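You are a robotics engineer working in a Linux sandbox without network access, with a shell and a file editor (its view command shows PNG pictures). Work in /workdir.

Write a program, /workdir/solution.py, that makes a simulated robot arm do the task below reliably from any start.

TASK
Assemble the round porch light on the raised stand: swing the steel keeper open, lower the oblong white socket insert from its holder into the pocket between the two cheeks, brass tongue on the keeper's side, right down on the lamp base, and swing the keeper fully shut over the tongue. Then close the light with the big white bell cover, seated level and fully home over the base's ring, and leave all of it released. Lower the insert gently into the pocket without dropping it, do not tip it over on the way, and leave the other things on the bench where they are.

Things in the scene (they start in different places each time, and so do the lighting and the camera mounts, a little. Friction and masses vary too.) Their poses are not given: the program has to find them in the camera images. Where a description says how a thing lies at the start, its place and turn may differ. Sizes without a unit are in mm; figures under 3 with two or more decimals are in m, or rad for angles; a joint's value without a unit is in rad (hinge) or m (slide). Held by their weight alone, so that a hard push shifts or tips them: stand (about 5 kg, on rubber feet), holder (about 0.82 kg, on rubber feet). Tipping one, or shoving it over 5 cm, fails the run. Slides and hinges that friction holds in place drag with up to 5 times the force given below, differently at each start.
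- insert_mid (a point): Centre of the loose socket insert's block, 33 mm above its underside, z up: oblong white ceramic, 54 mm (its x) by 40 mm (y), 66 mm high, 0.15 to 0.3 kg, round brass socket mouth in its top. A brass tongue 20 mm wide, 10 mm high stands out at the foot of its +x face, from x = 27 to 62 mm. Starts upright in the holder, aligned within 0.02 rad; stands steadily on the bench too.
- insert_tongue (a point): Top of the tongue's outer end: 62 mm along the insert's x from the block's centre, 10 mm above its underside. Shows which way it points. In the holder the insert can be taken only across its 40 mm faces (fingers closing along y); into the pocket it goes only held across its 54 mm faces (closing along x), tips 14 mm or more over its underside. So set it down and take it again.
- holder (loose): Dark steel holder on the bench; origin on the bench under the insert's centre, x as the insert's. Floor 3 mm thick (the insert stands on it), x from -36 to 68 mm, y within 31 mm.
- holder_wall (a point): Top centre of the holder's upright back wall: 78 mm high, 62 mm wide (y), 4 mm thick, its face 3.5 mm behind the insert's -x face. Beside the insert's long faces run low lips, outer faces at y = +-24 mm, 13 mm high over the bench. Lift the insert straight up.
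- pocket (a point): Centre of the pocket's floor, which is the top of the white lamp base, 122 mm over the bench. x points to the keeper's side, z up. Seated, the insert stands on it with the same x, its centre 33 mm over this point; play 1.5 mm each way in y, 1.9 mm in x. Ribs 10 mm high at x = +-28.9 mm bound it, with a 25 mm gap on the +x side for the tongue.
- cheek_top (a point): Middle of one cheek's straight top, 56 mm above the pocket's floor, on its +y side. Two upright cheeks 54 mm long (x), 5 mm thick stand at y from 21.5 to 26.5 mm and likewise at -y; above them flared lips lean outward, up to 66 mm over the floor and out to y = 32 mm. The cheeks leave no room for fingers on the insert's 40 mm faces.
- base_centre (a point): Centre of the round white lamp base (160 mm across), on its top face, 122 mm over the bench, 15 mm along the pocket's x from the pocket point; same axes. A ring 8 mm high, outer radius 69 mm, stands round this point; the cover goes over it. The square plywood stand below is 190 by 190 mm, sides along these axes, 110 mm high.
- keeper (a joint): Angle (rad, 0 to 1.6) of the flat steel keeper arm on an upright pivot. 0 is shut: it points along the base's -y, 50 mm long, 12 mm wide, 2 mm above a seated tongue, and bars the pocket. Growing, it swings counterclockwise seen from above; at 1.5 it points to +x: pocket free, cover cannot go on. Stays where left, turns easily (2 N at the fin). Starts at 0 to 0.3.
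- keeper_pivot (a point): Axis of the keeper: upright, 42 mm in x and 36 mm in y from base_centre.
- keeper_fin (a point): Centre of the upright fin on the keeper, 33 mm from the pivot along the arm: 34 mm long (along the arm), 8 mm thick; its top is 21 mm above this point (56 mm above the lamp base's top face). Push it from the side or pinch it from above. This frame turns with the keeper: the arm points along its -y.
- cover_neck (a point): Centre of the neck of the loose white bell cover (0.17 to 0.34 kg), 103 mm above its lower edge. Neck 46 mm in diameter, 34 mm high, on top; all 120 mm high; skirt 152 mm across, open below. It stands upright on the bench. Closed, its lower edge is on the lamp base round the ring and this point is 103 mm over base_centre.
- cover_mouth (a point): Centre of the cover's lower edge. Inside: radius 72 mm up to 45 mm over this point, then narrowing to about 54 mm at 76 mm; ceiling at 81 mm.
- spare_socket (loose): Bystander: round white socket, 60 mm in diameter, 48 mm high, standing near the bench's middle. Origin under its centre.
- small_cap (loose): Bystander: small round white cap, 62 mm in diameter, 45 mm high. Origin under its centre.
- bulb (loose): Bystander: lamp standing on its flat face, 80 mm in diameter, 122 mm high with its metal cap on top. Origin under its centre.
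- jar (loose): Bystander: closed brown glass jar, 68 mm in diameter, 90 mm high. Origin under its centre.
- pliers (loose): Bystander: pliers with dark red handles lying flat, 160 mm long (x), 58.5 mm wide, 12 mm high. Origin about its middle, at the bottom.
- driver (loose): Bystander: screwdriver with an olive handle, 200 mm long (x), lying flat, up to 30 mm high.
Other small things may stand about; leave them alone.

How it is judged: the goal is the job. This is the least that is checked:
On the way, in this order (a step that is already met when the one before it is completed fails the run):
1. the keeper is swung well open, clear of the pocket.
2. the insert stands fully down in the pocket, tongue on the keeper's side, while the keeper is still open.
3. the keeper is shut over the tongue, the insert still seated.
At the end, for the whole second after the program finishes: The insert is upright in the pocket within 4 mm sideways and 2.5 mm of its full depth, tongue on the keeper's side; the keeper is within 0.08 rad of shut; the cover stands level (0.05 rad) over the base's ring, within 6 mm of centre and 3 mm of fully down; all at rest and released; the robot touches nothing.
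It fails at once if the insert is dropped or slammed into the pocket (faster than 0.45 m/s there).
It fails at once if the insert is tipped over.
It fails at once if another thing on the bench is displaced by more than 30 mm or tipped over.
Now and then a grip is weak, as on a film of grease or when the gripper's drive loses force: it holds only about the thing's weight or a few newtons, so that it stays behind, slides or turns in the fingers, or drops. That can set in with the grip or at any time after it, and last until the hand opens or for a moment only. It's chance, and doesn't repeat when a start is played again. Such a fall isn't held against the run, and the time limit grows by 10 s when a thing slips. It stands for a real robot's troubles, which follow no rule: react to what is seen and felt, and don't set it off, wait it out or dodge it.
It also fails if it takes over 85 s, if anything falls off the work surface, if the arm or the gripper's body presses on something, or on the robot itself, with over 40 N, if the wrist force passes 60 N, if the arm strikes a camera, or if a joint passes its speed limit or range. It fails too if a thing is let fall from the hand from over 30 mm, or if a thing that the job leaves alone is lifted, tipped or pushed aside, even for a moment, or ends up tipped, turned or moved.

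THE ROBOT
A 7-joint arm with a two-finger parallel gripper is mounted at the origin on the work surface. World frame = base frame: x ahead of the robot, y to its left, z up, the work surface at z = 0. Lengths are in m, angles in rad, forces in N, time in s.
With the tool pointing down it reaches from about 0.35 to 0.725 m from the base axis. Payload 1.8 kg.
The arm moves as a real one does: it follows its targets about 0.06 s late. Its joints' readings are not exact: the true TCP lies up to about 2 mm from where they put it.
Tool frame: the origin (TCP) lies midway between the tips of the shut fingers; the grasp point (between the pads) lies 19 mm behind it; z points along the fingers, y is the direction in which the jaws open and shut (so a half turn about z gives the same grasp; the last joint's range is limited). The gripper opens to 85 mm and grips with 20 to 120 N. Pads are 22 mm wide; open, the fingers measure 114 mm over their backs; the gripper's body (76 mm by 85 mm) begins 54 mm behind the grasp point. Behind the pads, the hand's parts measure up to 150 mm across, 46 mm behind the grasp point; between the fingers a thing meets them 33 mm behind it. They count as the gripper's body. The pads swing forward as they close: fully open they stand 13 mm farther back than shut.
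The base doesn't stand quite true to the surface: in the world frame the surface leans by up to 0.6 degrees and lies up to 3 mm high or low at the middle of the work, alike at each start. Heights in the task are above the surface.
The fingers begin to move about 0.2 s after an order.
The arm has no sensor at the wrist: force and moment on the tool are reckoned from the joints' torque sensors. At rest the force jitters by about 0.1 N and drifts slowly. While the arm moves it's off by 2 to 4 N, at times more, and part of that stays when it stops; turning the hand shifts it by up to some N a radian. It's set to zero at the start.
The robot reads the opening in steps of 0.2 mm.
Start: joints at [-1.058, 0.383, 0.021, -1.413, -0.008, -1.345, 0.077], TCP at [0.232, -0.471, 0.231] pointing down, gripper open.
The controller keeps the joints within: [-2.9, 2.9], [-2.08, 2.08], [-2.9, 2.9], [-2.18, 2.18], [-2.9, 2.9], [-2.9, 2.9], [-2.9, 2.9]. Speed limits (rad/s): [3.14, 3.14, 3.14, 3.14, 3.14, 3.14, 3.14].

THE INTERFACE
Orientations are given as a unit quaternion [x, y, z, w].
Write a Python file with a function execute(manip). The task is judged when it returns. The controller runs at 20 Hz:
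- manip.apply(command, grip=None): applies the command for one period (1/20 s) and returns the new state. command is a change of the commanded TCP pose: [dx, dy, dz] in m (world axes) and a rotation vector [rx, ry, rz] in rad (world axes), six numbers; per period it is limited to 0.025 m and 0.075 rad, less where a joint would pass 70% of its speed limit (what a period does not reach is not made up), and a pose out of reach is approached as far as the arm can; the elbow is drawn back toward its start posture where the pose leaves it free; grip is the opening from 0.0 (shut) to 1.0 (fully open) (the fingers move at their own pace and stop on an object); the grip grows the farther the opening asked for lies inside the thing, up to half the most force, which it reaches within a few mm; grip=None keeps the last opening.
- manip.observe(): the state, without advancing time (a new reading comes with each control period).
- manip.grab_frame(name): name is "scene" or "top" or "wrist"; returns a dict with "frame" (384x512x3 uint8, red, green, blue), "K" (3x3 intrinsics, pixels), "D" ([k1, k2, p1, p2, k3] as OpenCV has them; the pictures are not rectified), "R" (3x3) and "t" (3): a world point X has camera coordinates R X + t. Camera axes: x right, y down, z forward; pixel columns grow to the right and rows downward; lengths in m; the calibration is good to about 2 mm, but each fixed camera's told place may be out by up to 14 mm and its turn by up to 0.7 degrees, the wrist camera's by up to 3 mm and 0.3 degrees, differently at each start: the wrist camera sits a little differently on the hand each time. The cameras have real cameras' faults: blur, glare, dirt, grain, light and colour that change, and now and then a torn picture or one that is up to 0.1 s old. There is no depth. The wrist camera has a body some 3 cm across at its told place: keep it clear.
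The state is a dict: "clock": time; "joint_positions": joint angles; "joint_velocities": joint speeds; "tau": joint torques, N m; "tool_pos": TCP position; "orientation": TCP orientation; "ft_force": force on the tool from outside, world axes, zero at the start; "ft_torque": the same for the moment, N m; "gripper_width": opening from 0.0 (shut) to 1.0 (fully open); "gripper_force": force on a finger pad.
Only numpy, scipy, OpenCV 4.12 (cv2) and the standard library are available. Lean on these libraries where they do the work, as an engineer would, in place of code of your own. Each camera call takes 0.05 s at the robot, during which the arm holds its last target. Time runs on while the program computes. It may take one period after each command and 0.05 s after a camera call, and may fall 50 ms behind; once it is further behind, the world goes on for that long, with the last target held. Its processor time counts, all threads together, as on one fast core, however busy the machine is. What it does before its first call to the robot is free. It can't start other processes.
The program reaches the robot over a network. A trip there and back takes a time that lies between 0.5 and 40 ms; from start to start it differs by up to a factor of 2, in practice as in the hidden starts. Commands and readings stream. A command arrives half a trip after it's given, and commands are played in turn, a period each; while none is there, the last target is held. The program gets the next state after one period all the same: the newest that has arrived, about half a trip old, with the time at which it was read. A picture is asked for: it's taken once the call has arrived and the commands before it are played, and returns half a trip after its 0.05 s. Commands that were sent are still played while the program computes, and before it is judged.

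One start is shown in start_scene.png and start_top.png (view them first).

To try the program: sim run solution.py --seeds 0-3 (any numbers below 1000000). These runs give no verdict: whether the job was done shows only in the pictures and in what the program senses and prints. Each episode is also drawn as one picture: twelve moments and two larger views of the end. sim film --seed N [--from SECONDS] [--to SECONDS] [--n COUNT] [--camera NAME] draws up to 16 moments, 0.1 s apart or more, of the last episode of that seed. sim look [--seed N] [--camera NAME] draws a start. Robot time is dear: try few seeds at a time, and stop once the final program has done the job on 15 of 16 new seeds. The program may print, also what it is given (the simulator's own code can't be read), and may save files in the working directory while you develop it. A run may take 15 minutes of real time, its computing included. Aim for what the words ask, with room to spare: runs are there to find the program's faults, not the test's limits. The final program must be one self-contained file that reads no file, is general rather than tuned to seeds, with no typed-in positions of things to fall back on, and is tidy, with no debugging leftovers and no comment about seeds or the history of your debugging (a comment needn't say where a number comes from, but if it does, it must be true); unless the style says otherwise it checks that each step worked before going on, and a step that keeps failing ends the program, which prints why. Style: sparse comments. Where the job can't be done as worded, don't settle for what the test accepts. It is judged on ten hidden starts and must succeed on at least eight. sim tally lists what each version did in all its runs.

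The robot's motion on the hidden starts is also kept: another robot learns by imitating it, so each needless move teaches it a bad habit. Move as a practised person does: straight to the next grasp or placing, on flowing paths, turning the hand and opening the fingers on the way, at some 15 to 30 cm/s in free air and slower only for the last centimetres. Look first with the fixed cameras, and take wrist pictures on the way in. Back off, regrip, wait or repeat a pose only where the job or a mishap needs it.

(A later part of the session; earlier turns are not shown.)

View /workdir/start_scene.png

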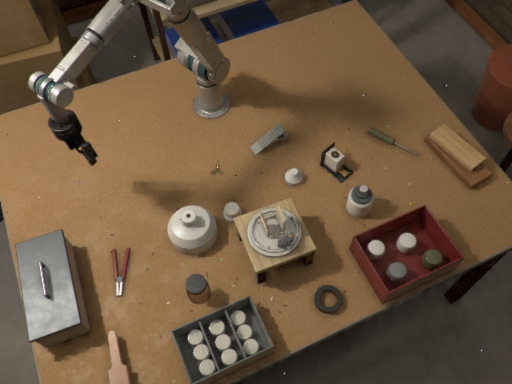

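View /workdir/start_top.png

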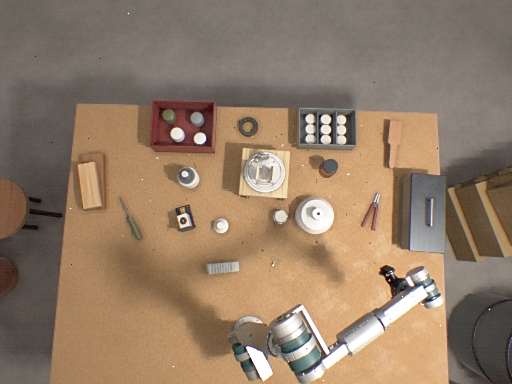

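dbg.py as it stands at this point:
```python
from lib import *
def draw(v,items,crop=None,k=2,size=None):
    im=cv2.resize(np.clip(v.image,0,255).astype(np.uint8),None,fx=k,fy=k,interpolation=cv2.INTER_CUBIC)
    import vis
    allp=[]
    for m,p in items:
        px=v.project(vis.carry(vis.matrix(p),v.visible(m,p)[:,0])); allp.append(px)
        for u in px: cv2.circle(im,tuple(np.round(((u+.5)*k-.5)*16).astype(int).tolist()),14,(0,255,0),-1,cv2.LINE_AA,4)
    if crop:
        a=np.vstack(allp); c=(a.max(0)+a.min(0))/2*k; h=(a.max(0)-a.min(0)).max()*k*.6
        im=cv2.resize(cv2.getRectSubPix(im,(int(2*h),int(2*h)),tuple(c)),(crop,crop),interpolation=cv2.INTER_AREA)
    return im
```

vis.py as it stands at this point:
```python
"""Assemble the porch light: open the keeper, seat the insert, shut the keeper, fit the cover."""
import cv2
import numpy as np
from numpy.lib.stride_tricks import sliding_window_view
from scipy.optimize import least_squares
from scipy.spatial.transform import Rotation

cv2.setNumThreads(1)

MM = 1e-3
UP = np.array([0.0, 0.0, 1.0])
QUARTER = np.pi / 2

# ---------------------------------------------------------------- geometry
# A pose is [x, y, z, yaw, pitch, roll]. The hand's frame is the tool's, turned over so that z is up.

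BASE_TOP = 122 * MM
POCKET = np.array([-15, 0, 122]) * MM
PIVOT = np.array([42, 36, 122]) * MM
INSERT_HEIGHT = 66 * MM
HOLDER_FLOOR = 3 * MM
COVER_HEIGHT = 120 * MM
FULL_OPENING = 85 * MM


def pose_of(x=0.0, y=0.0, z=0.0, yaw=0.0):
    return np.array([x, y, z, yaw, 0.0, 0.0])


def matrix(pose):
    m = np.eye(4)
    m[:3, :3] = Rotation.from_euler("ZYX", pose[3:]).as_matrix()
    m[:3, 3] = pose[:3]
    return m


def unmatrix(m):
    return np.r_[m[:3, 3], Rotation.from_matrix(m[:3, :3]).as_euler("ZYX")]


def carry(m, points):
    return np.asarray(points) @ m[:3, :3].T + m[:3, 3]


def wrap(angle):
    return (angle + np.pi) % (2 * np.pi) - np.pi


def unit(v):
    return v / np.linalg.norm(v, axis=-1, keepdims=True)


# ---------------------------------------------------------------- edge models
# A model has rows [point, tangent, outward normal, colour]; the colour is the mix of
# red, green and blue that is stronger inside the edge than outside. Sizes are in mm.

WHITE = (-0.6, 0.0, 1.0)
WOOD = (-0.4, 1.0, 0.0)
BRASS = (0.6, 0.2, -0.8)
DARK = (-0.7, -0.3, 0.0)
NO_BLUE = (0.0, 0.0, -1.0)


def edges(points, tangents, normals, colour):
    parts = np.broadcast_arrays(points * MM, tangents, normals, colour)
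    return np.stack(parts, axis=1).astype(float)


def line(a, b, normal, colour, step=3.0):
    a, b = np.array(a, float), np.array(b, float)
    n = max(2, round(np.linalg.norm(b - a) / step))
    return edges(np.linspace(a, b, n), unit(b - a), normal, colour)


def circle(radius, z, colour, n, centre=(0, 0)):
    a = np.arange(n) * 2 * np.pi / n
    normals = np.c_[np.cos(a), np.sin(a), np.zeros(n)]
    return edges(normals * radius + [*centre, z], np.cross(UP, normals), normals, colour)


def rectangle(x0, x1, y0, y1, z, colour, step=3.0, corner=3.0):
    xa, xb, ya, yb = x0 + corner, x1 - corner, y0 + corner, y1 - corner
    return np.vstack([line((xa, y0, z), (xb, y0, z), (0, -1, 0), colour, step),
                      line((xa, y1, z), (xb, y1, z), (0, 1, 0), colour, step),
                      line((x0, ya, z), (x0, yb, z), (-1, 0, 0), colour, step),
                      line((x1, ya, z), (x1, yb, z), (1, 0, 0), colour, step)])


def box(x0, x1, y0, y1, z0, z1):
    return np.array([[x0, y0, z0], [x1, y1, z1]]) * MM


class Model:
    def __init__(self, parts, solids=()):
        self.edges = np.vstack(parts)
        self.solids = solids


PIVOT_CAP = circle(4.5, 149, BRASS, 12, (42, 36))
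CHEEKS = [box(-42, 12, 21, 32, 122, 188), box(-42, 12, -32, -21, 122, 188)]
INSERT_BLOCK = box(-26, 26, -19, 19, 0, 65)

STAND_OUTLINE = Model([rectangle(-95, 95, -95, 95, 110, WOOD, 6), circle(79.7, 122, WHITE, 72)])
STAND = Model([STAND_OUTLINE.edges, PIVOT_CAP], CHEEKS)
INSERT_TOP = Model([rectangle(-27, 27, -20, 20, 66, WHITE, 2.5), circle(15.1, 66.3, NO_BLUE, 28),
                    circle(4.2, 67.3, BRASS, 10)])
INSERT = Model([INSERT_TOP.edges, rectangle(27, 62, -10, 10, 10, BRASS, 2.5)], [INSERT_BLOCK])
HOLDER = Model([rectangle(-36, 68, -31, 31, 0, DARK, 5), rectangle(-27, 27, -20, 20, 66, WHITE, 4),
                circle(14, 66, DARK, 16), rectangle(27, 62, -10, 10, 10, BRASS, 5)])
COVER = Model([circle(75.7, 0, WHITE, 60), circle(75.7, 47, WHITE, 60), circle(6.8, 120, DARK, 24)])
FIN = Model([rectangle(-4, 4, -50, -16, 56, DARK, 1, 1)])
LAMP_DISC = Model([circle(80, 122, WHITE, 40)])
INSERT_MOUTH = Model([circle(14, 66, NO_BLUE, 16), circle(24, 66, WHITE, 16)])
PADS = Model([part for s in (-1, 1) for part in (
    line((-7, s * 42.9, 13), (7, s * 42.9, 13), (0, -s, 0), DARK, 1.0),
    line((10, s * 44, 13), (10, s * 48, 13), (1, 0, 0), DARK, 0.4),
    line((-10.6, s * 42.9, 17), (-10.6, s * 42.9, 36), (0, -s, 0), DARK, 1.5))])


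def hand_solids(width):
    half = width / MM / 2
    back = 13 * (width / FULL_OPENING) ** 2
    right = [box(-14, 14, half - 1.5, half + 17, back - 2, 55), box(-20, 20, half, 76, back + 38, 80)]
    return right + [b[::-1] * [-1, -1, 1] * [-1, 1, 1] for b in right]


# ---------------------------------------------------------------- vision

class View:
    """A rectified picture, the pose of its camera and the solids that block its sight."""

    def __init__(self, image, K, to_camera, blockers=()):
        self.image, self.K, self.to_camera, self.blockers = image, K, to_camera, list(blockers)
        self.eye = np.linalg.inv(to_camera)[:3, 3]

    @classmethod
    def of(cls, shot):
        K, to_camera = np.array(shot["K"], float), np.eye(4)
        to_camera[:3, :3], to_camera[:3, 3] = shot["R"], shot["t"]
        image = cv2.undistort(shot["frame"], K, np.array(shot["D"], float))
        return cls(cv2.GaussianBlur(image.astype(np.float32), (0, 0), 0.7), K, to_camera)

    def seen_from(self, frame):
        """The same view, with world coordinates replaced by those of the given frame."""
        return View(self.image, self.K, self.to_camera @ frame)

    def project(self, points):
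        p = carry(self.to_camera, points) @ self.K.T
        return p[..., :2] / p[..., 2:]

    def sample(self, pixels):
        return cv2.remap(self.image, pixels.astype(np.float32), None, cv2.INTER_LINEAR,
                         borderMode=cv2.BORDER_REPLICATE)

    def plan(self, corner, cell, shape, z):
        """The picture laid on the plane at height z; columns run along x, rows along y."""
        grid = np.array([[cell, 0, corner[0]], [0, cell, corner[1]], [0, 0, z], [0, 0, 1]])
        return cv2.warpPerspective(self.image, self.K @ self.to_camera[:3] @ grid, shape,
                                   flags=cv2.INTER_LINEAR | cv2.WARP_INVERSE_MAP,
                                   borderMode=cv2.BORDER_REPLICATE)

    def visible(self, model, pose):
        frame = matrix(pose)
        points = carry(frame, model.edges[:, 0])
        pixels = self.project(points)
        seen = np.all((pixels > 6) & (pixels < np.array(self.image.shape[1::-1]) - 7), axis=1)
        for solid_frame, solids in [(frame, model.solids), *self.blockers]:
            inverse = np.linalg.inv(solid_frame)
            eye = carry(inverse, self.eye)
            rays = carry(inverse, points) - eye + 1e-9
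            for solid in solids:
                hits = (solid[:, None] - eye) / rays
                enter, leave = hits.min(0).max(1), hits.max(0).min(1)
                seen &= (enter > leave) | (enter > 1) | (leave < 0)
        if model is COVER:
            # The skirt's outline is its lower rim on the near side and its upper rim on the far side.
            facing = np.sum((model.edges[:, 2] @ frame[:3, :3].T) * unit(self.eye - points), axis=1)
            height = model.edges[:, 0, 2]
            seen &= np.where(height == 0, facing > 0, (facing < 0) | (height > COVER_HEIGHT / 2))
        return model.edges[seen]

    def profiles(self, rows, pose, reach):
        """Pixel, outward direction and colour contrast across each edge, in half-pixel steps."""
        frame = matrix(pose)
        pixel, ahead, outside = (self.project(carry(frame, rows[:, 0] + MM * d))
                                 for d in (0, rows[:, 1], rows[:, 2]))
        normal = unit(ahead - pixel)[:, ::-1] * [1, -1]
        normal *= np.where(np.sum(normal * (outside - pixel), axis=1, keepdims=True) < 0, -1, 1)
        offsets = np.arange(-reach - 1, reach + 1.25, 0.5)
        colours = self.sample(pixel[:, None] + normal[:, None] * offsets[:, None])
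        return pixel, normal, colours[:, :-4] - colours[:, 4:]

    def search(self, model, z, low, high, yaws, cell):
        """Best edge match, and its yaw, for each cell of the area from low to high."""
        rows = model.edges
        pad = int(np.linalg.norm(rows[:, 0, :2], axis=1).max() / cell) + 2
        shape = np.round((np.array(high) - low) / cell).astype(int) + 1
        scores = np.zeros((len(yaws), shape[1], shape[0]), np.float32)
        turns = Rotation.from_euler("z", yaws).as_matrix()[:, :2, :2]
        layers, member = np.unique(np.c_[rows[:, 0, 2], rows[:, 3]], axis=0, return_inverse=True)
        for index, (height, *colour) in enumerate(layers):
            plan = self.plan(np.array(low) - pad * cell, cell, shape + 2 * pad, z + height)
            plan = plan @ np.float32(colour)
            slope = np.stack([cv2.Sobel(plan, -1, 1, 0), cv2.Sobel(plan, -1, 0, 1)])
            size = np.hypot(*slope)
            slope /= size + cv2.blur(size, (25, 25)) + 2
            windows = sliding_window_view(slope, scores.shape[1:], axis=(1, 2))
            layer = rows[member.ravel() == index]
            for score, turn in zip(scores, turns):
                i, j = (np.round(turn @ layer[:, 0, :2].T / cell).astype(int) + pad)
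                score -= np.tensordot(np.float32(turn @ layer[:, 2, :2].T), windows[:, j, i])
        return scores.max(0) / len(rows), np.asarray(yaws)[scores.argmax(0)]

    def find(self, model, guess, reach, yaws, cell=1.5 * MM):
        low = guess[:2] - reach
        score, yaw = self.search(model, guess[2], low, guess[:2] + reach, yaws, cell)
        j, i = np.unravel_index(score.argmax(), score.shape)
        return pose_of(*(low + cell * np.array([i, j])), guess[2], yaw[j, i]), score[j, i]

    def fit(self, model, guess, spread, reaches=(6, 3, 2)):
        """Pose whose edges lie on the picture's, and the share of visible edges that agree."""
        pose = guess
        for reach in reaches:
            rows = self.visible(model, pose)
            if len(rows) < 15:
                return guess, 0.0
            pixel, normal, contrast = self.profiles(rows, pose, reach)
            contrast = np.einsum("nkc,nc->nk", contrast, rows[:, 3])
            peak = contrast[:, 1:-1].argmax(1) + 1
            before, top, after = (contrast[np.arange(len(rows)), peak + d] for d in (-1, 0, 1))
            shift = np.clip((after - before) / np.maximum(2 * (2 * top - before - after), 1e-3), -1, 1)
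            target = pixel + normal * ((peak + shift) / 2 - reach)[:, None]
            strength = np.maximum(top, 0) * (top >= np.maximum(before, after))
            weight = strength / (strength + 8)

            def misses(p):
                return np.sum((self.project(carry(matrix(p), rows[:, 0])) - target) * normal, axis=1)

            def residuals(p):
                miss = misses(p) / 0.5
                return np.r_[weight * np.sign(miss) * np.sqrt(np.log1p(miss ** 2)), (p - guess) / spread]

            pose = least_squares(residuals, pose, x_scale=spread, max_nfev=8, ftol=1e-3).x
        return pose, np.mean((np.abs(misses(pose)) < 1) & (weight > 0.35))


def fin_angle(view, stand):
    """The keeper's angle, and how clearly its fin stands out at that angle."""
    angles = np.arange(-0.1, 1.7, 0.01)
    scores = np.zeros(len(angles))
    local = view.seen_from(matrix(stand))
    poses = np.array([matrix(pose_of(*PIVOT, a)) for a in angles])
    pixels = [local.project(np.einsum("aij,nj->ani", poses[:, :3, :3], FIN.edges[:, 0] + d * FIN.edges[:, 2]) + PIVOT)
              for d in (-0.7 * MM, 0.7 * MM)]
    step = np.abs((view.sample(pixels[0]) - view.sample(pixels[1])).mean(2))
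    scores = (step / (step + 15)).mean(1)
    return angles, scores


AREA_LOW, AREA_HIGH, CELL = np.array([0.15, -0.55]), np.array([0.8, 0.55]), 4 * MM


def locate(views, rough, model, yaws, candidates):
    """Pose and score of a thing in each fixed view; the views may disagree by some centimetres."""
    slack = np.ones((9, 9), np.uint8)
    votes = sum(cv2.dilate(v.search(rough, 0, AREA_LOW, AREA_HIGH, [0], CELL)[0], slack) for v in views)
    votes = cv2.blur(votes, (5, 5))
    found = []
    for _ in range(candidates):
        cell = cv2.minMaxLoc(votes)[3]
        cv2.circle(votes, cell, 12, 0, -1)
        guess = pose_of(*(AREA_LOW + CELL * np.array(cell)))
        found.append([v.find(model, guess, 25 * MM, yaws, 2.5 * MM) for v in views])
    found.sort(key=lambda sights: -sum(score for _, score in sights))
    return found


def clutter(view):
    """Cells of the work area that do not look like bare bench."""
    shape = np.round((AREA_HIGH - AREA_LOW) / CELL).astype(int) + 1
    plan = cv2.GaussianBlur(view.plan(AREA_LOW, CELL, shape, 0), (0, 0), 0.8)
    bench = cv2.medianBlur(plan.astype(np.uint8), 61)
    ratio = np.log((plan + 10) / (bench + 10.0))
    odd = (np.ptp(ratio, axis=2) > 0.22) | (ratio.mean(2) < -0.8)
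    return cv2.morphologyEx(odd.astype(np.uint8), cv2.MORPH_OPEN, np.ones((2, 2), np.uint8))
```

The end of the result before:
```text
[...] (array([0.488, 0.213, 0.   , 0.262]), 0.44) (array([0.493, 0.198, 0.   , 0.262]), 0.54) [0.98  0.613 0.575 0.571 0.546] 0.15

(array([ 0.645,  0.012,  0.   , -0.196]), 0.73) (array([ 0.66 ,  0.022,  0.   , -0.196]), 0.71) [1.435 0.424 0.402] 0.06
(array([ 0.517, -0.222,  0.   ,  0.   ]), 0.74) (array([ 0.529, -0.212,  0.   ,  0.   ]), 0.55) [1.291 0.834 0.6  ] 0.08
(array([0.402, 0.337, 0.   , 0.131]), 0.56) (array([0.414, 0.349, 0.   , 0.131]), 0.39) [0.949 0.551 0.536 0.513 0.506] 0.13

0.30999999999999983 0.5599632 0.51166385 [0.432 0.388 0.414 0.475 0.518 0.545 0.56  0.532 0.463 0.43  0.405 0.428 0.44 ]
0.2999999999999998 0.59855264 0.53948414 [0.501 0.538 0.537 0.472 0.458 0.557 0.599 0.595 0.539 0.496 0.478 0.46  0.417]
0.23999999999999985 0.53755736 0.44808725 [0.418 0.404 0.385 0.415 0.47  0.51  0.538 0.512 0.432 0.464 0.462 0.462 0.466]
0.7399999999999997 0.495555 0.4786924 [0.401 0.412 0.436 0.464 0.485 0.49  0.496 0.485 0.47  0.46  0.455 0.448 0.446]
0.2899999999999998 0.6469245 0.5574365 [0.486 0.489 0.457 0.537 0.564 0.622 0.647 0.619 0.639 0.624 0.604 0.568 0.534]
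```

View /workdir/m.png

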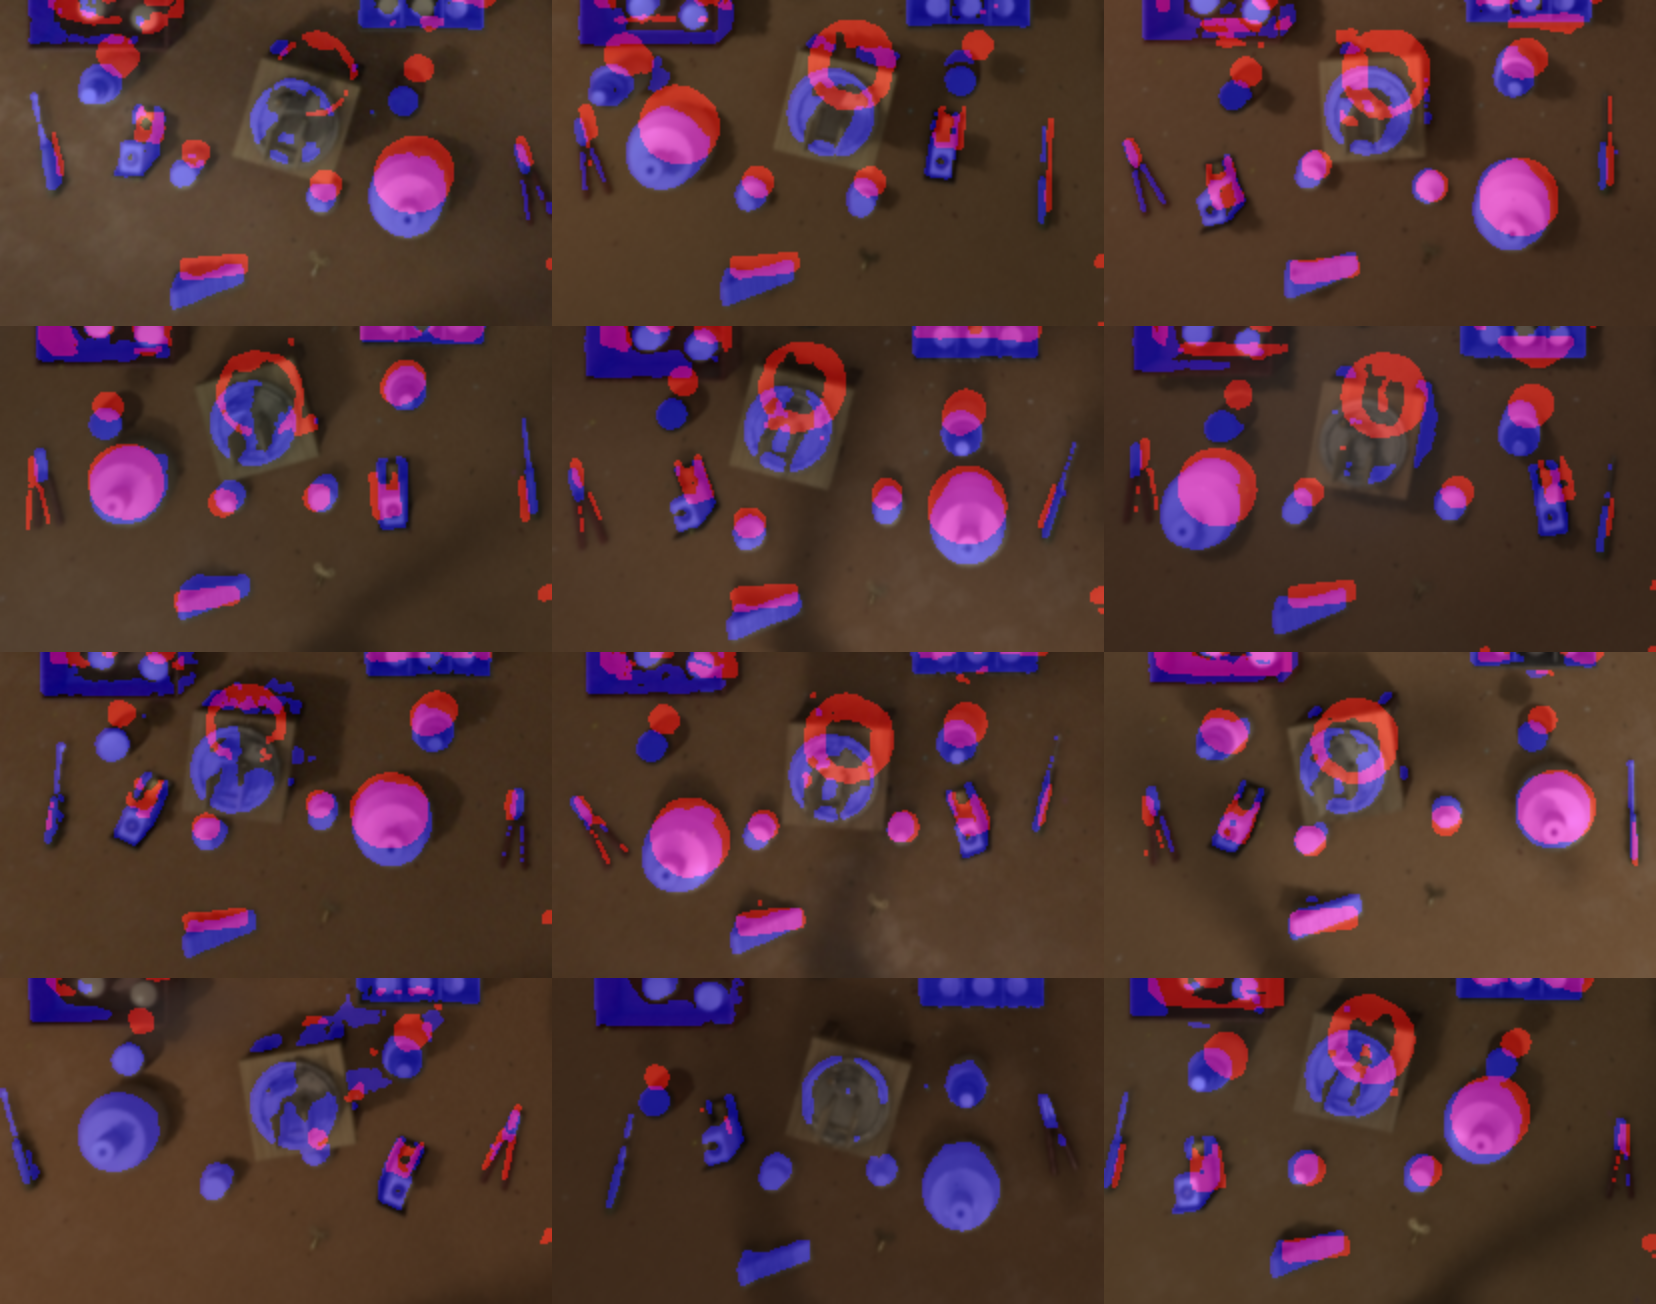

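```bash
cd /workdir; python3 - <<'E'
s=open('vis.py').read()
s=s[:s.index("def fin_angle")]
s=s.replace("""    return right + [b[::-1] * [-1, -1, 1] * [-1, 1, 1] for b in right]""","""    return right + [b * [1, -1, 1] for b in right]""")
s+='''AREA_LOW, AREA_HIGH, CELL = np.array([0.15, -0.55]), np.array([0.8, 0.55]), 4 * MM
AREA_SHAPE = np.round((AREA_HIGH - AREA_LOW) / CELL).astype(int) + 1
ALL_YAWS = np.arange(-24, 24) * np.pi / 24
STANDING = np.array([6 * MM, 6 * MM, 4 * MM, 0.06, 0.006, 0.006])


def locate(views, rough, model, yaws, candidates, away_from=None):
    """Pose and score of a thing in each fixed view; the views may disagree by some centimetres."""
    slack = np.ones((9, 9), np.uint8)
    votes = sum(cv2.dilate(v.search(rough, 0, AREA_LOW, AREA_HIGH, [0], CELL)[0], slack) for v in views)
    votes = cv2.blur(votes, (5, 5))
    if away_from is not None:
        cv2.circle(votes, cell_of(away_from), round(0.11 / CELL), 0, -1)
    found = []
    for _ in range(candidates):
        cell = cv2.minMaxLoc(votes)[3]
        cv2.circle(votes, cell, 12, 0, -1)
        guess = pose_of(*(AREA_LOW + CELL * np.array(cell)))
        found.append([v.find(model, guess, 25 * MM, yaws, 2.5 * MM) for v in views])
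    return max(found, key=lambda sights: sum(score for _, score in sights))


def blend(sights, shifts=(0, 0)):
    """One pose from the fixed views' sightings, each moved by that view's known error."""
    poses = np.array([pose + shift for (pose, _), shift in zip(sights, shifts)])
    scores = np.array([max(score, 0.01) for _, score in sights])
    pose = np.average(poses, axis=0, weights=scores ** 3)
    pose[3] = poses[scores.argmax(), 3]
    return pose


def cell_of(point):
    return np.round((point[:2] - AREA_LOW) / CELL).astype(int).tolist()


def clutter(view, shift):
    """Cells of the work area that do not look like bare bench."""
    plan = cv2.GaussianBlur(view.plan(AREA_LOW - shift[:2], CELL, AREA_SHAPE, 0), (0, 0), 0.8)
    wide, near = (np.log((plan + 10) / (cv2.medianBlur(plan.astype(np.uint8), k) + 10.0)) for k in (61, 11))
    odd = (np.ptp(wide, axis=2) > 0.22) | (wide.mean(2) < -0.8) | (np.abs(near).max(2) > 0.2)
    return cv2.morphologyEx(odd.astype(np.uint8), cv2.MORPH_OPEN, np.ones((2, 2), np.uint8))


def keeper_angle(view, stand):
    angles = np.arange(-0.1, 1.7, 0.01)
    turns = Rotation.from_euler("z", angles).as_matrix()
    local = view.seen_from(matrix(stand))
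    scores = np.zeros(len(angles))
    for rows in FIN_LINES:
        inside, outside = (view.sample(local.project((rows[:, 0] + d * rows[:, 2]) @ turns.transpose(0, 2, 1) + PIVOT))
                           for d in (-0.7 * MM, 0.7 * MM))
        step = (outside - inside).mean(2)
        scores += np.abs((step / (np.abs(step) + 15)).mean(1))
    return angles[scores.argmax()]


# ---------------------------------------------------------------- motion

PERIOD = 0.05
SPEED, CLIMB_SPEED, TURN_SPEED = 0.28, 0.22, 1.25
CREEP = 0.025
MAX_TWIST = 2.45


class Mishap(Exception):
    """A step did not work out; it may be tried again."""


class Failure(Exception):
    """The job cannot go on."""


def profile(duration, ramp=0.35):
    """Shares of a move for each period: steady speed between smooth ramps."""
    flat = max(duration / PERIOD, 1.0)
    steady = np.r_[np.ones(int(flat)), flat % 1]
    shares = np.convolve(steady, np.hanning(round(ramp / PERIOD) + 2)[1:-1])
    return shares / shares.sum()


def duration_of(change, speed):
    size = np.linalg.norm(change[:3])
    return max(size / speed, np.sqrt(size / 1.2), np.linalg.norm(change[3:]) / TURN_SPEED)


def hand_matrix(state):
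    m = np.eye(4)
    m[:3, :3] = Rotation.from_quat(state["orientation"]).as_matrix() * [1, -1, -1]
    m[:3, 3] = state["tool_pos"]
    return m


class Arm:
    """Plays overlapping smooth moves and trims away the arm's slow tracking error."""

    def __init__(self, manip):
        self.manip = manip
        self.state = manip.observe()
        self.pose = unmatrix(hand_matrix(self.state))
        self.pose[4:] = 0
        self.trail = [self.pose] * 3
        self.plan = np.zeros((0, 6))
        self.forces = [self.state["ft_force"]] * 8
        self.opening = FULL_OPENING
        self.held_width = None

    @property
    def goal(self):
        return self.pose + self.plan.sum(0)

    @property
    def width(self):
        return self.state["gripper_width"] * FULL_OPENING

    @property
    def position(self):
        return np.array(self.state["tool_pos"])

    def add(self, steps, start=0):
        start = max(start, 0)
        missing = start + len(steps) - len(self.plan)
        self.plan = np.pad(self.plan, ((0, max(missing, 0)), (0, 0)))
        self.plan[start:start + len(steps)] += steps

    def move(self, change, speed=SPEED, start=0, ramp=0.35):
        self.add(np.outer(profile(duration_of(change, speed), ramp), change), start)

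    def then(self, change, speed=SPEED, overlap=3, ramp=0.35):
        self.move(change, speed, len(self.plan) - overlap, ramp)

    def step(self, trim=True):
        change, self.plan = self.plan[:1].sum(0), self.plan[1:]
        before, self.pose = self.pose, self.pose + change
        turn = Rotation.from_matrix(matrix(self.pose)[:3, :3] @ matrix(before)[:3, :3].T).as_rotvec()
        command = np.r_[change[:3], turn] + trim * self.correction()
        self.state = self.manip.apply(command, float(np.clip(self.opening / FULL_OPENING, 0, 1)))
        self.trail = self.trail[1:] + [self.pose]
        self.forces = self.forces[1:] + [self.state["ft_force"]]
        if self.held_width and self.width < self.held_width - 4 * MM:
            self.held_width = None
            raise Mishap("it slipped out of the fingers")

    def correction(self):
        due, real = matrix(self.trail[1]), hand_matrix(self.state)
        error = np.r_[due[:3, 3] - real[:3, 3], Rotation.from_matrix(due[:3, :3] @ real[:3, :3].T).as_rotvec()]
        rate = np.abs(self.trail[2] - self.trail[0]) / (2 * PERIOD)
        level, upward, turning = np.hypot(*rate[:2]) / 0.06, rate[2] / 0.06, rate[3:].sum() / 0.2
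        pace = np.array([level, level, upward, level + turning, level + turning, turning])
        return np.array([0.25, 0.25, 0.2, 0.1, 0.1, 0.1]) * error / (1 + pace ** 2)

    def run(self, leave=0, limit=25.0, trim=True):
        """Play the plan up to its last periods; stop if the hand runs into something."""
        while len(self.plan) > leave:
            self.step(trim)
            if np.linalg.norm(self.forces[-1] - self.forces[0]) > limit:
                self.halt()
                raise Mishap("the hand ran into something")

    def wait(self, done, timeout, trim=True):
        for _ in range(round(timeout / PERIOD)):
            if done():
                return True
            self.step(trim)
        return done()

    def halt(self):
        """Drop the plan and take the load off."""
        self.plan = np.r_[self.position - self.pose[:3], 0, 0, 0][None]
        self.step(trim=False)
        self.trail = [self.pose] * 3

    def touch_down(self, z, margin, speed):
        """Sink to just over z, then creep on; returns the height at which the load was borne."""
        drop = pose_of(z=z + margin - self.goal[2])
        if drop[2] < 0:
            self.move(drop, speed)
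        self.then(pose_of(z=z - 8 * MM - self.goal[2]), CREEP, overlap=5, ramp=0.15)
        while len(self.plan):
            self.step(trim=np.array([1, 1, 0, 1, 1, 1]))
            if self.forces[-1][2] - np.median([f[2] for f in self.forces[:5]]) > 5:
                height = self.position[2]
                self.halt()
                return height
        return None

    def travel(self, target, floor):
        """Go to target along the lowest arch that stays over floor(xy) once it is under way."""
        start = self.goal
        level = (target - start) * [1, 1, 0, 1, 1, 1]
        shares = profile(duration_of(level, SPEED), 0.45)
        done = np.cumsum(shares)
        path = start[:2] + np.outer(done, level[:2])
        under_way = np.minimum(done, 1 - done) * np.linalg.norm(level[:2]) > 5 * MM
        need = np.where(under_way, floor(path), -1.0)
        if np.all(start[2] + done * (target[2] - start[2]) >= need):
            straight = target - start
            return self.add(np.outer(profile(duration_of(straight, SPEED), 0.45), straight), len(self.plan) - 2)
        top = max(need.max() + 6 * MM, start[2], target[2])

        def ascent(z, needs):
            """Periods of the climb from z, and how many of them must come before moving off."""
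            if top - z < 0.5 * MM:
                return np.array([top - z]), 0
            rise = (top - z) * profile(max(duration_of(pose_of(z=top - z), CLIMB_SPEED), 0.2))
            heights = z + np.cumsum(np.pad(rise, (0, len(needs))))
            return rise, next(k for k in range(len(rise) + 1) if np.all(heights[k:k + len(needs)] >= needs))

        (rise, lead), (fall, lag) = ascent(start[2], need), ascent(target[2], need[::-1])
        begin = max(len(self.plan) - 2, 0)
        self.add(np.outer(rise, pose_of(z=1)), begin)
        self.add(np.outer(shares, level), begin + lead)
        self.add(np.outer(-fall[::-1], pose_of(z=1)), begin + lead + len(shares) + lag - len(fall))

    def reachable_yaw(self, yaw, point, period):
        """Among yaws a period apart, the one nearest the hand's that the last joint allows."""
        options = yaw + period * np.arange(-4, 5)
        options = options[np.abs(options - np.arctan2(point[1], point[0])) <= MAX_TWIST]
        return options[np.abs(options - self.goal[3]).argmin()]


def allowed_yaw(yaw, point):
    radial = np.arctan2(point[1], point[0])
    return np.clip(yaw, radial - MAX_TWIST, radial + MAX_TWIST)


# ---------------------------------------------------------------- the job

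CLUTTER_TOP = 125 * MM
CHEEK_TOP = 188 * MM
KEEPER_OPEN = 1.5
FORK_RADIUS, FORK_HEIGHT = 36 * MM, 164 * MM
INSERT_GRIP, COVER_GRIP = 26 * MM, 92 * MM
TRIES = 4


class Job:
    def __init__(self, manip):
        self.manip = manip
        self.survey()
        self.arm = Arm(manip)
        self.calibrate_wrist()

    def survey(self):
        for _ in range(TRIES):
            self.fixed = [View.of(self.manip.grab_frame(name)) for name in ("top", "scene")]
            stand = locate(self.fixed, LAMP_DISC, STAND_OUTLINE, np.arange(-12, 12) * np.pi / 48, 2)
            self.stand = blend(stand)
            holder = locate(self.fixed, INSERT_MOUTH, HOLDER, ALL_YAWS, 5, self.stand)
            cover = locate(self.fixed, COVER, COVER, [0], 2, self.stand)
            self.sights = {"stand": stand, "holder": holder, "cover": cover}
            missing = [name for name, sights in self.sights.items() if max(s for _, s in sights) < 0.33]
            if not missing:
                return
        raise Failure("the fixed cameras do not show the " + " or the ".join(missing))

    def calibrate_wrist(self):
        """Find where the wrist camera really sits from the open pads in its picture."""
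        spread = np.array([2 * MM, 2 * MM, 2 * MM, 0.002, 0.0005, 0.0005])
        for _ in range(TRIES):
            hand = hand_matrix(self.manip.observe())
            view = View.of(self.manip.grab_frame("wrist")).seen_from(hand)
            pads, agree = view.fit(PADS, pose_of(), spread, (9, 4, 2))
            if agree > 0.6:
                break
        else:
            pads = pose_of()
        self.told_mount, self.mount = view.to_camera, view.to_camera @ matrix(pads)
        print("pads", (pads * 1e3).round(1), agree)  #DBG

    def look(self):
        view = View.of(self.manip.grab_frame("wrist"))
        self.hand = np.linalg.inv(view.to_camera) @ self.told_mount
        blockers = [(self.hand, hand_solids(self.arm.width))]
        return View(view.image, view.K, self.mount @ np.linalg.inv(self.hand), blockers)

    def sight(self, what, model, guess, reach, turn, blockers=()):
        """Pose of a standing thing from the wrist camera; a poor picture is taken again."""
        yaws = guess[3] + np.arange(-turn, turn + 0.01, 0.05)
        for _ in range(3):
            self.view = self.look()
            self.view.blockers += blockers
            rough, score = self.view.find(model, guess, reach, yaws, 2 * MM)
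            pose, agree = self.view.fit(model, rough, STANDING)
            print(f"{self.arm.state['clock']:.2f} sight", what, (pose * 1e3).round(1), ((pose - guess)[:4] * 1e3).round(1), round(score, 2), round(agree, 2))  #DBG
            NOTE(self.view, model, pose)  #DBG
            if agree > 0.55:
                return pose
        raise Mishap(f"the wrist camera does not show the {what}")

    def on_stand(self, point):
        return carry(matrix(self.stand), point)

    def floor(self, hang=0.0, radius=0.06, top=CLUTTER_TOP):
        """Least height for the fingertips, with a load of this radius hanging under them."""
        def heights(path):
            near = np.linalg.norm(path - self.stand[:2], axis=1) < radius + 0.06
            return np.where(near, CHEEK_TOP + self.stand[2], top) + hang + 8 * MM
        return heights

    def retry(self, name, attempt, recover):
        for _ in range(TRIES):
            try:
                return attempt()
            except Mishap as mishap:
                reason = mishap
                print(f"{name}: {reason}")
                recover()
        raise Failure(f"{name} keeps failing: {reason}")

    def back_off(self):
        arm = self.arm
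        arm.plan = arm.plan[:0]
        arm.move(pose_of(z=max(self.floor()(arm.pose[None, :2])[0] + 0.02 - arm.pose[2], 0)), CLIMB_SPEED)
        arm.run(limit=np.inf)

    # ------------------------------------------------------------ keeper

    def fork(self, angle, slack=0.0, z=FORK_HEIGHT):
        """Hand pose astride the fin, moved by slack toward the fin's opening side."""
        point = carry(matrix(pose_of(*PIVOT[:2], z, angle)), [slack, -FORK_RADIUS, 0])
        middle = self.stand[3] + KEEPER_OPEN / 2 - QUARTER
        flip = np.pi * np.round((np.arctan2(self.stand[1], self.stand[0]) - middle) / np.pi)
        return pose_of(*self.on_stand(point), self.stand[3] + angle - QUARTER + flip)

    def find_stand(self):
        arm = self.arm
        arm.opening = 30 * MM
        arm.travel(self.fork(0.15, z=0.235), self.floor())
        arm.run()
        self.stand = self.sight("stand", STAND_OUTLINE, self.stand, 30 * MM, 0.1)
        turns = [self.stand + pose_of(yaw=k * QUARTER) for k in (0, 1, -1, 2)]
        brass = [(self.view.profiles(PIVOT_CAP, turn, 2)[2] @ BRASS).max(1).mean() for turn in turns]
        print("brass", np.round(brass))  #DBG
        if max(brass) > 2 * brass[0] + 5:
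            self.stand = self.view.fit(STAND, turns[np.argmax(brass)], STANDING)[0]
        self.keeper = float(np.clip(keeper_angle(self.view, self.stand), 0.0, 0.3))
        print("keeper", keeper_angle(self.view, self.stand))  #DBG
        centre = self.on_stand([0, 0, BASE_TOP])
        self.shifts = [pose_of(*(centre - pose[:3])[:2]) * (score > 0.33) for pose, score in self.sights["stand"]]

    def swing_keeper(self, to):
        """Straddle the fin, lead it round its pivot with one pad, and rise off it."""
        arm, side = self.arm, np.sign(to - self.keeper)
        gap = (22 if side > 0 else 14) * MM
        slack = -side * 0 + side * (gap - 8 * MM) / 2
        above = self.fork(self.keeper, z=CHEEK_TOP + 10 * MM)
        arm.travel(above, self.floor())
        arm.run(leave=len(arm.plan) * 2 // 3)
        arm.opening = 26 * MM
        arm.then(self.fork(self.keeper) - arm.goal, 0.12, overlap=5)
        arm.run(leave=6, limit=15)
        arm.opening = gap
        done = np.r_[0, np.cumsum(profile(abs(to - self.keeper) / TURN_SPEED))]
        arc = [self.fork(self.keeper + d * (to - self.keeper), d * slack) for d in done]
        arm.add(np.diff(arc, axis=0), len(arm.plan) - 2)
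        arm.run(limit=30)
        arm.wait(lambda: False, 0.15)
        arm.move(self.fork(to) - arm.goal, 0.1, ramp=0.2)
        arm.move(pose_of(z=42 * MM), CLIMB_SPEED, start=1)
        arm.run(leave=2)
        self.stand_seen = self.sight("stand", STAND, self.stand, 4 * MM, 0)
        self.keeper = keeper_angle(self.view, self.stand_seen)
        print("keeper", self.keeper)  #DBG
        self.keeper = to  #DBG

    # ------------------------------------------------------------ holding things

    def grasp(self, what, hand, width):
        arm = self.arm
        change = hand - arm.goal
        arm.move(change * [1, 1, 0, 1, 1, 1], 0.15, ramp=0.25)
        arm.move(change * [0, 0, 1, 0, 0, 0], 0.18, start=len(arm.plan) - 9)
        arm.run(leave=3, limit=15)
        arm.opening = width - 10 * MM
        arm.run(limit=15)
        widths = []

        def gripping():
            widths.append(arm.width)
            return arm.state["gripper_force"] > 25 or len(widths) > 6 and np.ptp(widths[-3:]) < 0.3 * MM
        arm.wait(gripping, 1.2, trim=False)
        print("grasp", what, arm.width, arm.state["gripper_force"])  #DBG
        if abs(arm.width - width) > 4 * MM:
            raise Mishap(f"the fingers missed the {what}")
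        arm.held_width = arm.width

    def release(self, opening):
        arm = self.arm
        width, arm.held_width, arm.opening = arm.width, None, opening
        arm.wait(lambda: arm.width > width + 4 * MM, 1.0, trim=False)

    def in_hand(self, model, expected, spread):
        view = self.view.seen_from(self.hand)
        view.blockers = [(np.eye(4), hand_solids(self.arm.width))]
        pose, agree = view.fit(model, expected, spread)
        print("in hand", (pose * 1e3).round(1), ((pose - expected) * 1e3).round(1), round(agree, 2))  #DBG
        NOTE(view, model, pose)  #DBG
        return pose, agree

    # ------------------------------------------------------------ insert

    def free_spot(self):
        """A clear place on the bench on the way from the holder to the stand."""
        busy = np.maximum(*(clutter(view, shift) for view, shift in zip(self.fixed, self.shifts)))
        corners = self.on_stand(np.array([[1, 1, 0], [1, -1, 0], [-1, -1, 0], [-1, 1, 0]]) * 0.11)
        cv2.fillConvexPoly(busy, np.array([cell_of(c) for c in corners]), 1)
        holder = carry(matrix(self.holder), [16 * MM, 0, 0])
        others = busy.copy()
        cv2.circle(others, cell_of(holder), round(0.085 / CELL), 0, -1)
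        cv2.circle(busy, cell_of(holder), round(0.055 / CELL), 1, -1)
        room = cv2.distanceTransform(1 - busy, cv2.DIST_L2, 5) * CELL
        points = AREA_LOW + CELL * np.indices(busy.shape)[::-1].transpose(1, 2, 0)
        reach, *legs = (np.linalg.norm(points - p, axis=2) for p in (0, self.holder[:2], self.stand[:2]))
        cost = sum(legs) + 20 * np.maximum(0.08 - room, 0) + 10 * ((reach < 0.375) | (reach > 0.68))
        best = np.unravel_index(cost.argmin(), cost.shape)
        if room[best] < 0.06:
            raise Failure("there is no clear place to set the insert down")
        way = np.zeros_like(busy)
        cv2.line(way, cell_of(self.holder), cell_of(points[best]), 1, round(0.12 / CELL))
        print("spot", points[best], room[best], (way & others).any())  #DBG
        return points[best], CLUTTER_TOP if (way & others).any() else 80 * MM

    def take_from_holder(self):
        arm = self.arm
        arm.opening = 68 * MM
        yaw = arm.reachable_yaw(self.insert[3], self.insert, np.pi)
        arm.travel(pose_of(*self.insert[:2], 0.13, yaw), self.floor())
        arm.run()
        self.insert = self.holder = self.sight("insert", INSERT, self.insert, 20 * MM, 0.2)
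        grip = carry(matrix(self.insert), [0, 0, INSERT_GRIP])
        hand = pose_of(*grip, arm.reachable_yaw(self.insert[3], grip, np.pi))
        spot, top = self.free_spot()
        self.grasp("insert", hand, 40 * MM)

        regrip = allowed_yaw(self.fork(0)[3], spot)
        yaw = self.stand[3] + regrip - self.fork(0)[3]
        bench = self.insert[2] - HOLDER_FLOOR
        place = pose_of(*spot, bench + INSERT_GRIP + 7 * MM, arm.reachable_yaw(yaw + hand[3] - self.insert[3], spot, 2 * np.pi))
        arm.travel(place, self.floor(INSERT_GRIP, 0.065, top))
        arm.run(leave=8)
        height = arm.touch_down(bench + INSERT_GRIP, 7 * MM, 0.1)
        print("set down", height, bench + INSERT_GRIP)  #DBG
        self.release(FULL_OPENING)
        self.insert = pose_of(*spot, (height or arm.position[2]) - INSERT_GRIP, yaw)

    def regrip_yaw(self):
        return self.arm.reachable_yaw(self.insert[3] + self.fork(0)[3] - self.stand[3], self.insert, 2 * np.pi)

    def take_from_bench(self):
        arm = self.arm
        arm.move(pose_of(z=self.insert[2] + 64 * MM - arm.goal[2]), CLIMB_SPEED)
        arm.then(pose_of(yaw=self.regrip_yaw() - arm.goal[3]), overlap=7)
        arm.run()
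        self.insert = self.sight("insert", INSERT, self.insert, 10 * MM, 0.1)
        hand = pose_of(*carry(matrix(self.insert), [0, 0, INSERT_GRIP]), self.regrip_yaw())
        self.grasp("insert", hand, 54 * MM)
        return pose_of(z=-INSERT_GRIP, yaw=self.insert[3] - hand[3])

    def lower_into_pocket(self, held):
        arm = self.arm
        above = pose_of(*self.on_stand(POCKET + [0, 0, 78 * MM + INSERT_GRIP]), self.fork(0)[3])
        arm.travel(above, self.floor(INSERT_GRIP, 0.065))
        arm.run()
        arm.wait(lambda: False, 0.1)
        load = [(matrix(above) @ matrix(held), [box(-29, 64, -22, 22, -2, 68)])]
        self.stand = self.sight("stand", STAND, self.stand, 4 * MM, 0, load)
        held, agree = self.in_hand(INSERT, held, np.array([3 * MM, 1 * MM, 3 * MM, 0.005, 0.005, 0.01]))
        grip = carry(matrix(held), [0, 0, 10 * MM])
        hand = pose_of(yaw=self.fork(0)[3])
        hand[:3] = self.on_stand(POCKET + [0, 0, 10 * MM]) - carry(matrix(hand), grip)
        arm.move((hand - arm.goal) * [1, 1, 0, 1, 1, 1], 0.1, ramp=0.2)
        height = arm.touch_down(hand[2], 14 * MM, 0.1)
        print("pocket", height, hand[2])  #DBG
        if height is None or height - hand[2] > 5 * MM:
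            raise Failure("the insert did not go down")
        self.release(68 * MM)

    # ------------------------------------------------------------ cover

    def fit_cover(self):
        arm = self.arm
        yaw = allowed_yaw(arm.goal[3], self.cover)
        arm.travel(pose_of(*self.cover[:2], 0.155, yaw), self.floor())
        arm.run(leave=len(arm.plan) * 2 // 3)
        arm.opening = 72 * MM
        arm.run()
        self.cover = self.sight("cover", COVER, self.cover, 25 * MM, 0)
        hand = pose_of(*carry(matrix(self.cover), [0, 0, COVER_GRIP]), yaw)
        self.grasp("cover", hand, 46 * MM)
        held = pose_of(z=-COVER_GRIP)
        above = pose_of(*self.on_stand([0, 0, CHEEK_TOP + 12 * MM + COVER_GRIP]), allowed_yaw(yaw, self.stand))
        arm.travel(above, self.floor(COVER_GRIP, 0.08))
        arm.run()
        self.view = self.look()
        held, agree = self.in_hand(COVER, held, np.array([3 * MM, 1 * MM, 3 * MM, 0.001, 0.02, 0.005]))
        hand = pose_of(yaw=above[3])
        hand[:3] = self.on_stand([0, 0, BASE_TOP]) - carry(matrix(hand), held[:3])
        arm.move((hand - arm.goal) * [1, 1, 0, 1, 1, 1], 0.1, ramp=0.2)
        height = arm.touch_down(hand[2], 12 * MM, 0.12)
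        print("cover", height, hand[2])  #DBG
        self.release(72 * MM)
        arm.move(pose_of(z=60 * MM), CLIMB_SPEED)
        arm.run()
        self.sight("cover", COVER, pose_of(*self.on_stand([0, 0, BASE_TOP])), 10 * MM, 0)

    def run(self):
        self.find_stand()
        self.insert = blend(self.sights["holder"], self.shifts)
        self.cover = blend(self.sights["cover"], self.shifts)
        self.swing_keeper(KEEPER_OPEN)
        self.take_from_holder()
        self.lower_into_pocket(self.take_from_bench())
        self.swing_keeper(-0.02)
        self.fit_cover()


def execute(manip):
    try:
        Job(manip).run()
    except (Failure, Mishap) as failure:
        print(f"stopped: {failure}")
'''
s=s.replace("FIN = Model([rectangle(-4, 4, -50, -16, 56, DARK, 1, 1)])\n","""FIN_LINES = [line((x, -48, z), (x, -18, z), (1, 0, 0), DARK, 1.5) for x, z in ((-4, 55.5), (4, 55.5), (-6, 14), (6, 14))]
FIN_LINES.append(line((-3, -50, 55.5), (3, -50, 55.5), (0, 1, 0), DARK, 0.7))
""")
open('dev.py','w').write(s)
E
cat > logger.txt <<'E'


_notes = []
def NOTE(view, model, pose):
    name = [k for k, v in globals().items() if v is model][0]
    _notes.append((len(_Rec.frames) - 1, name, pose, view.to_camera, view.blockers))
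class _Rec:
    frames = []
    def __init__(s, m): s.m = m; s.log = []
    def observe(s): return s.m.observe()
    def apply(s, c, g=None):
        import sys
        st = s.m.apply(c, g); a = sys._getframe(1).f_locals['self']
        s.log.append((st, a.pose.copy(), np.array(c), g)); return st
    def grab_frame(s, n):
        f = s.m.grab_frame(n); f['name'] = n; f['clock'] = s.log[-1][0]['clock'] if s.log else 0; s.frames.append(f); return f
_execute = execute
def execute(m):
    import pickle, os, traceback
    np.set_printoptions(suppress=True, linewidth=160)
    r = _Rec(m)
    try: _execute(r)
    except Exception: print(traceback.format_exc())
    tag = os.urandom(2).hex(); print('LOG', tag)
    pickle.dump((r.log, r.frames, _notes), open(f'/workdir/d/r_{tag}.pkl', 'wb'))
E
cat > go.sh <<'E'
cat dev.py logger.txt > try.py; sim run try.py --seeds $1 | tee -a runs.txt
E
cat > show.py <<'E'
import sys
from dbg import *
import dev, dbg
sys.modules['vis']=dev
log,fr,notes=pickle.load(open(f'd/r_{sys.argv[1]}.pkl','rb'))
I=[]
for i,name,pose,T,bl in notes:
    v=dev.View.of(fr[i]); v=dev.View(v.image,v.K,T,bl)
    im=cv2.resize(draw(v,[(getattr(dev,name),pose)],k=2),(640,480),interpolation=cv2.INTER_AREA)
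    cv2.putText(im,'%d %.1f'%(i,fr[i]['clock']),(5,20),0,.7,(255,0,0),2); I.append(im)
save('m.png',grid(I,3))
E
cat > tr.py <<'E'
import sys,pickle,numpy as np,dev
np.set_printoptions(precision=1,suppress=True,linewidth=200,sign=' ',floatmode='fixed')
log,fr,notes=pickle.load(open(f'd/r_{sys.argv[1]}.pkl','rb'))
for i,(s,p,c,g) in enumerate(log):
    if float(sys.argv[2])<=s['clock']<=float(sys.argv[3]):
        q=log[max(i-1,0)][1]; e=dev.unmatrix(dev.hand_matrix(s))-q; e[3]=dev.wrap(e[3])
        print('%.2f'%s['clock'],p[:3]*1e3,'%.2f'%p[3],'e',e[:3]*1e3,(e[3:]*1e3).round().astype(int),'F',s['ft_force'],'w %.1f/%.0f %.0f'%(s['gripper_width']*85,g*85,s['gripper_force']))
E
sh go.sh 0
```

```text
seed 0: ran (17.77 s, 0.24 s of it while the program computed)
  peaks (forces smoothed over 0.04 s; joint_speed as a share of its limit): {'wrist_N': 14.89, 'joint_speed': 0.39}
  printed:
    pads [-1.2 -1.9  1.3  2.   0.   0.2] 1.0
    2.86 sight stand [ 619.8  -70.3   -4.6 -296.9   -6.6   11.4] [ 5.4  0.2 -4.6 30.3] 0.46 0.89
    brass [44.  1.  0.  2.]
    keeper 0.2699999999999998
    5.67 sight stand [ 618.4  -69.8   -5.3 -298.9   -3.     3.1] [-1.3  0.6 -0.7 -2. ] 0.43 0.73
    keeper 1.3399999999999992
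    7.43 sight insert [ 530.6  246.8   -2.2 -110.4  -17.3    5.5] [-2.3 -2.6 -2.2 20.5] 0.67 0.83
    spot [0.618 0.13 ] 0.08072559 True
    grasp insert 0.03919156908665106 62.803916931152344
    set down 0.018972076514137518 0.020795413794926568
    13.14 sight insert [ 621.   127.8   -4.7 -296.2   -9.8    2.1] [ 3.  -2.2  2.4  0.7] 0.62 0.71
    grasp insert 0.05324941451990632 63.84285807609558
    15.85 sight stand [ 618.8  -71.6   -4.5 -294.    -3.     4.9] [-1.  -1.2  0.1  2.9] 0.48 0.89
    in hand [  -2.     0.3  -27.7 1571.5    0.8    9.2] [-2.   0.3 -1.7  0.7  0.8  9.2] 0.26
    pocket 0.19458211294059324 0.1451709082644279
    stopped: the insert did not go down
    LOG 8048
seed 0 drawn, picture: /workdir/pics/film_14_0.png
1 run
```

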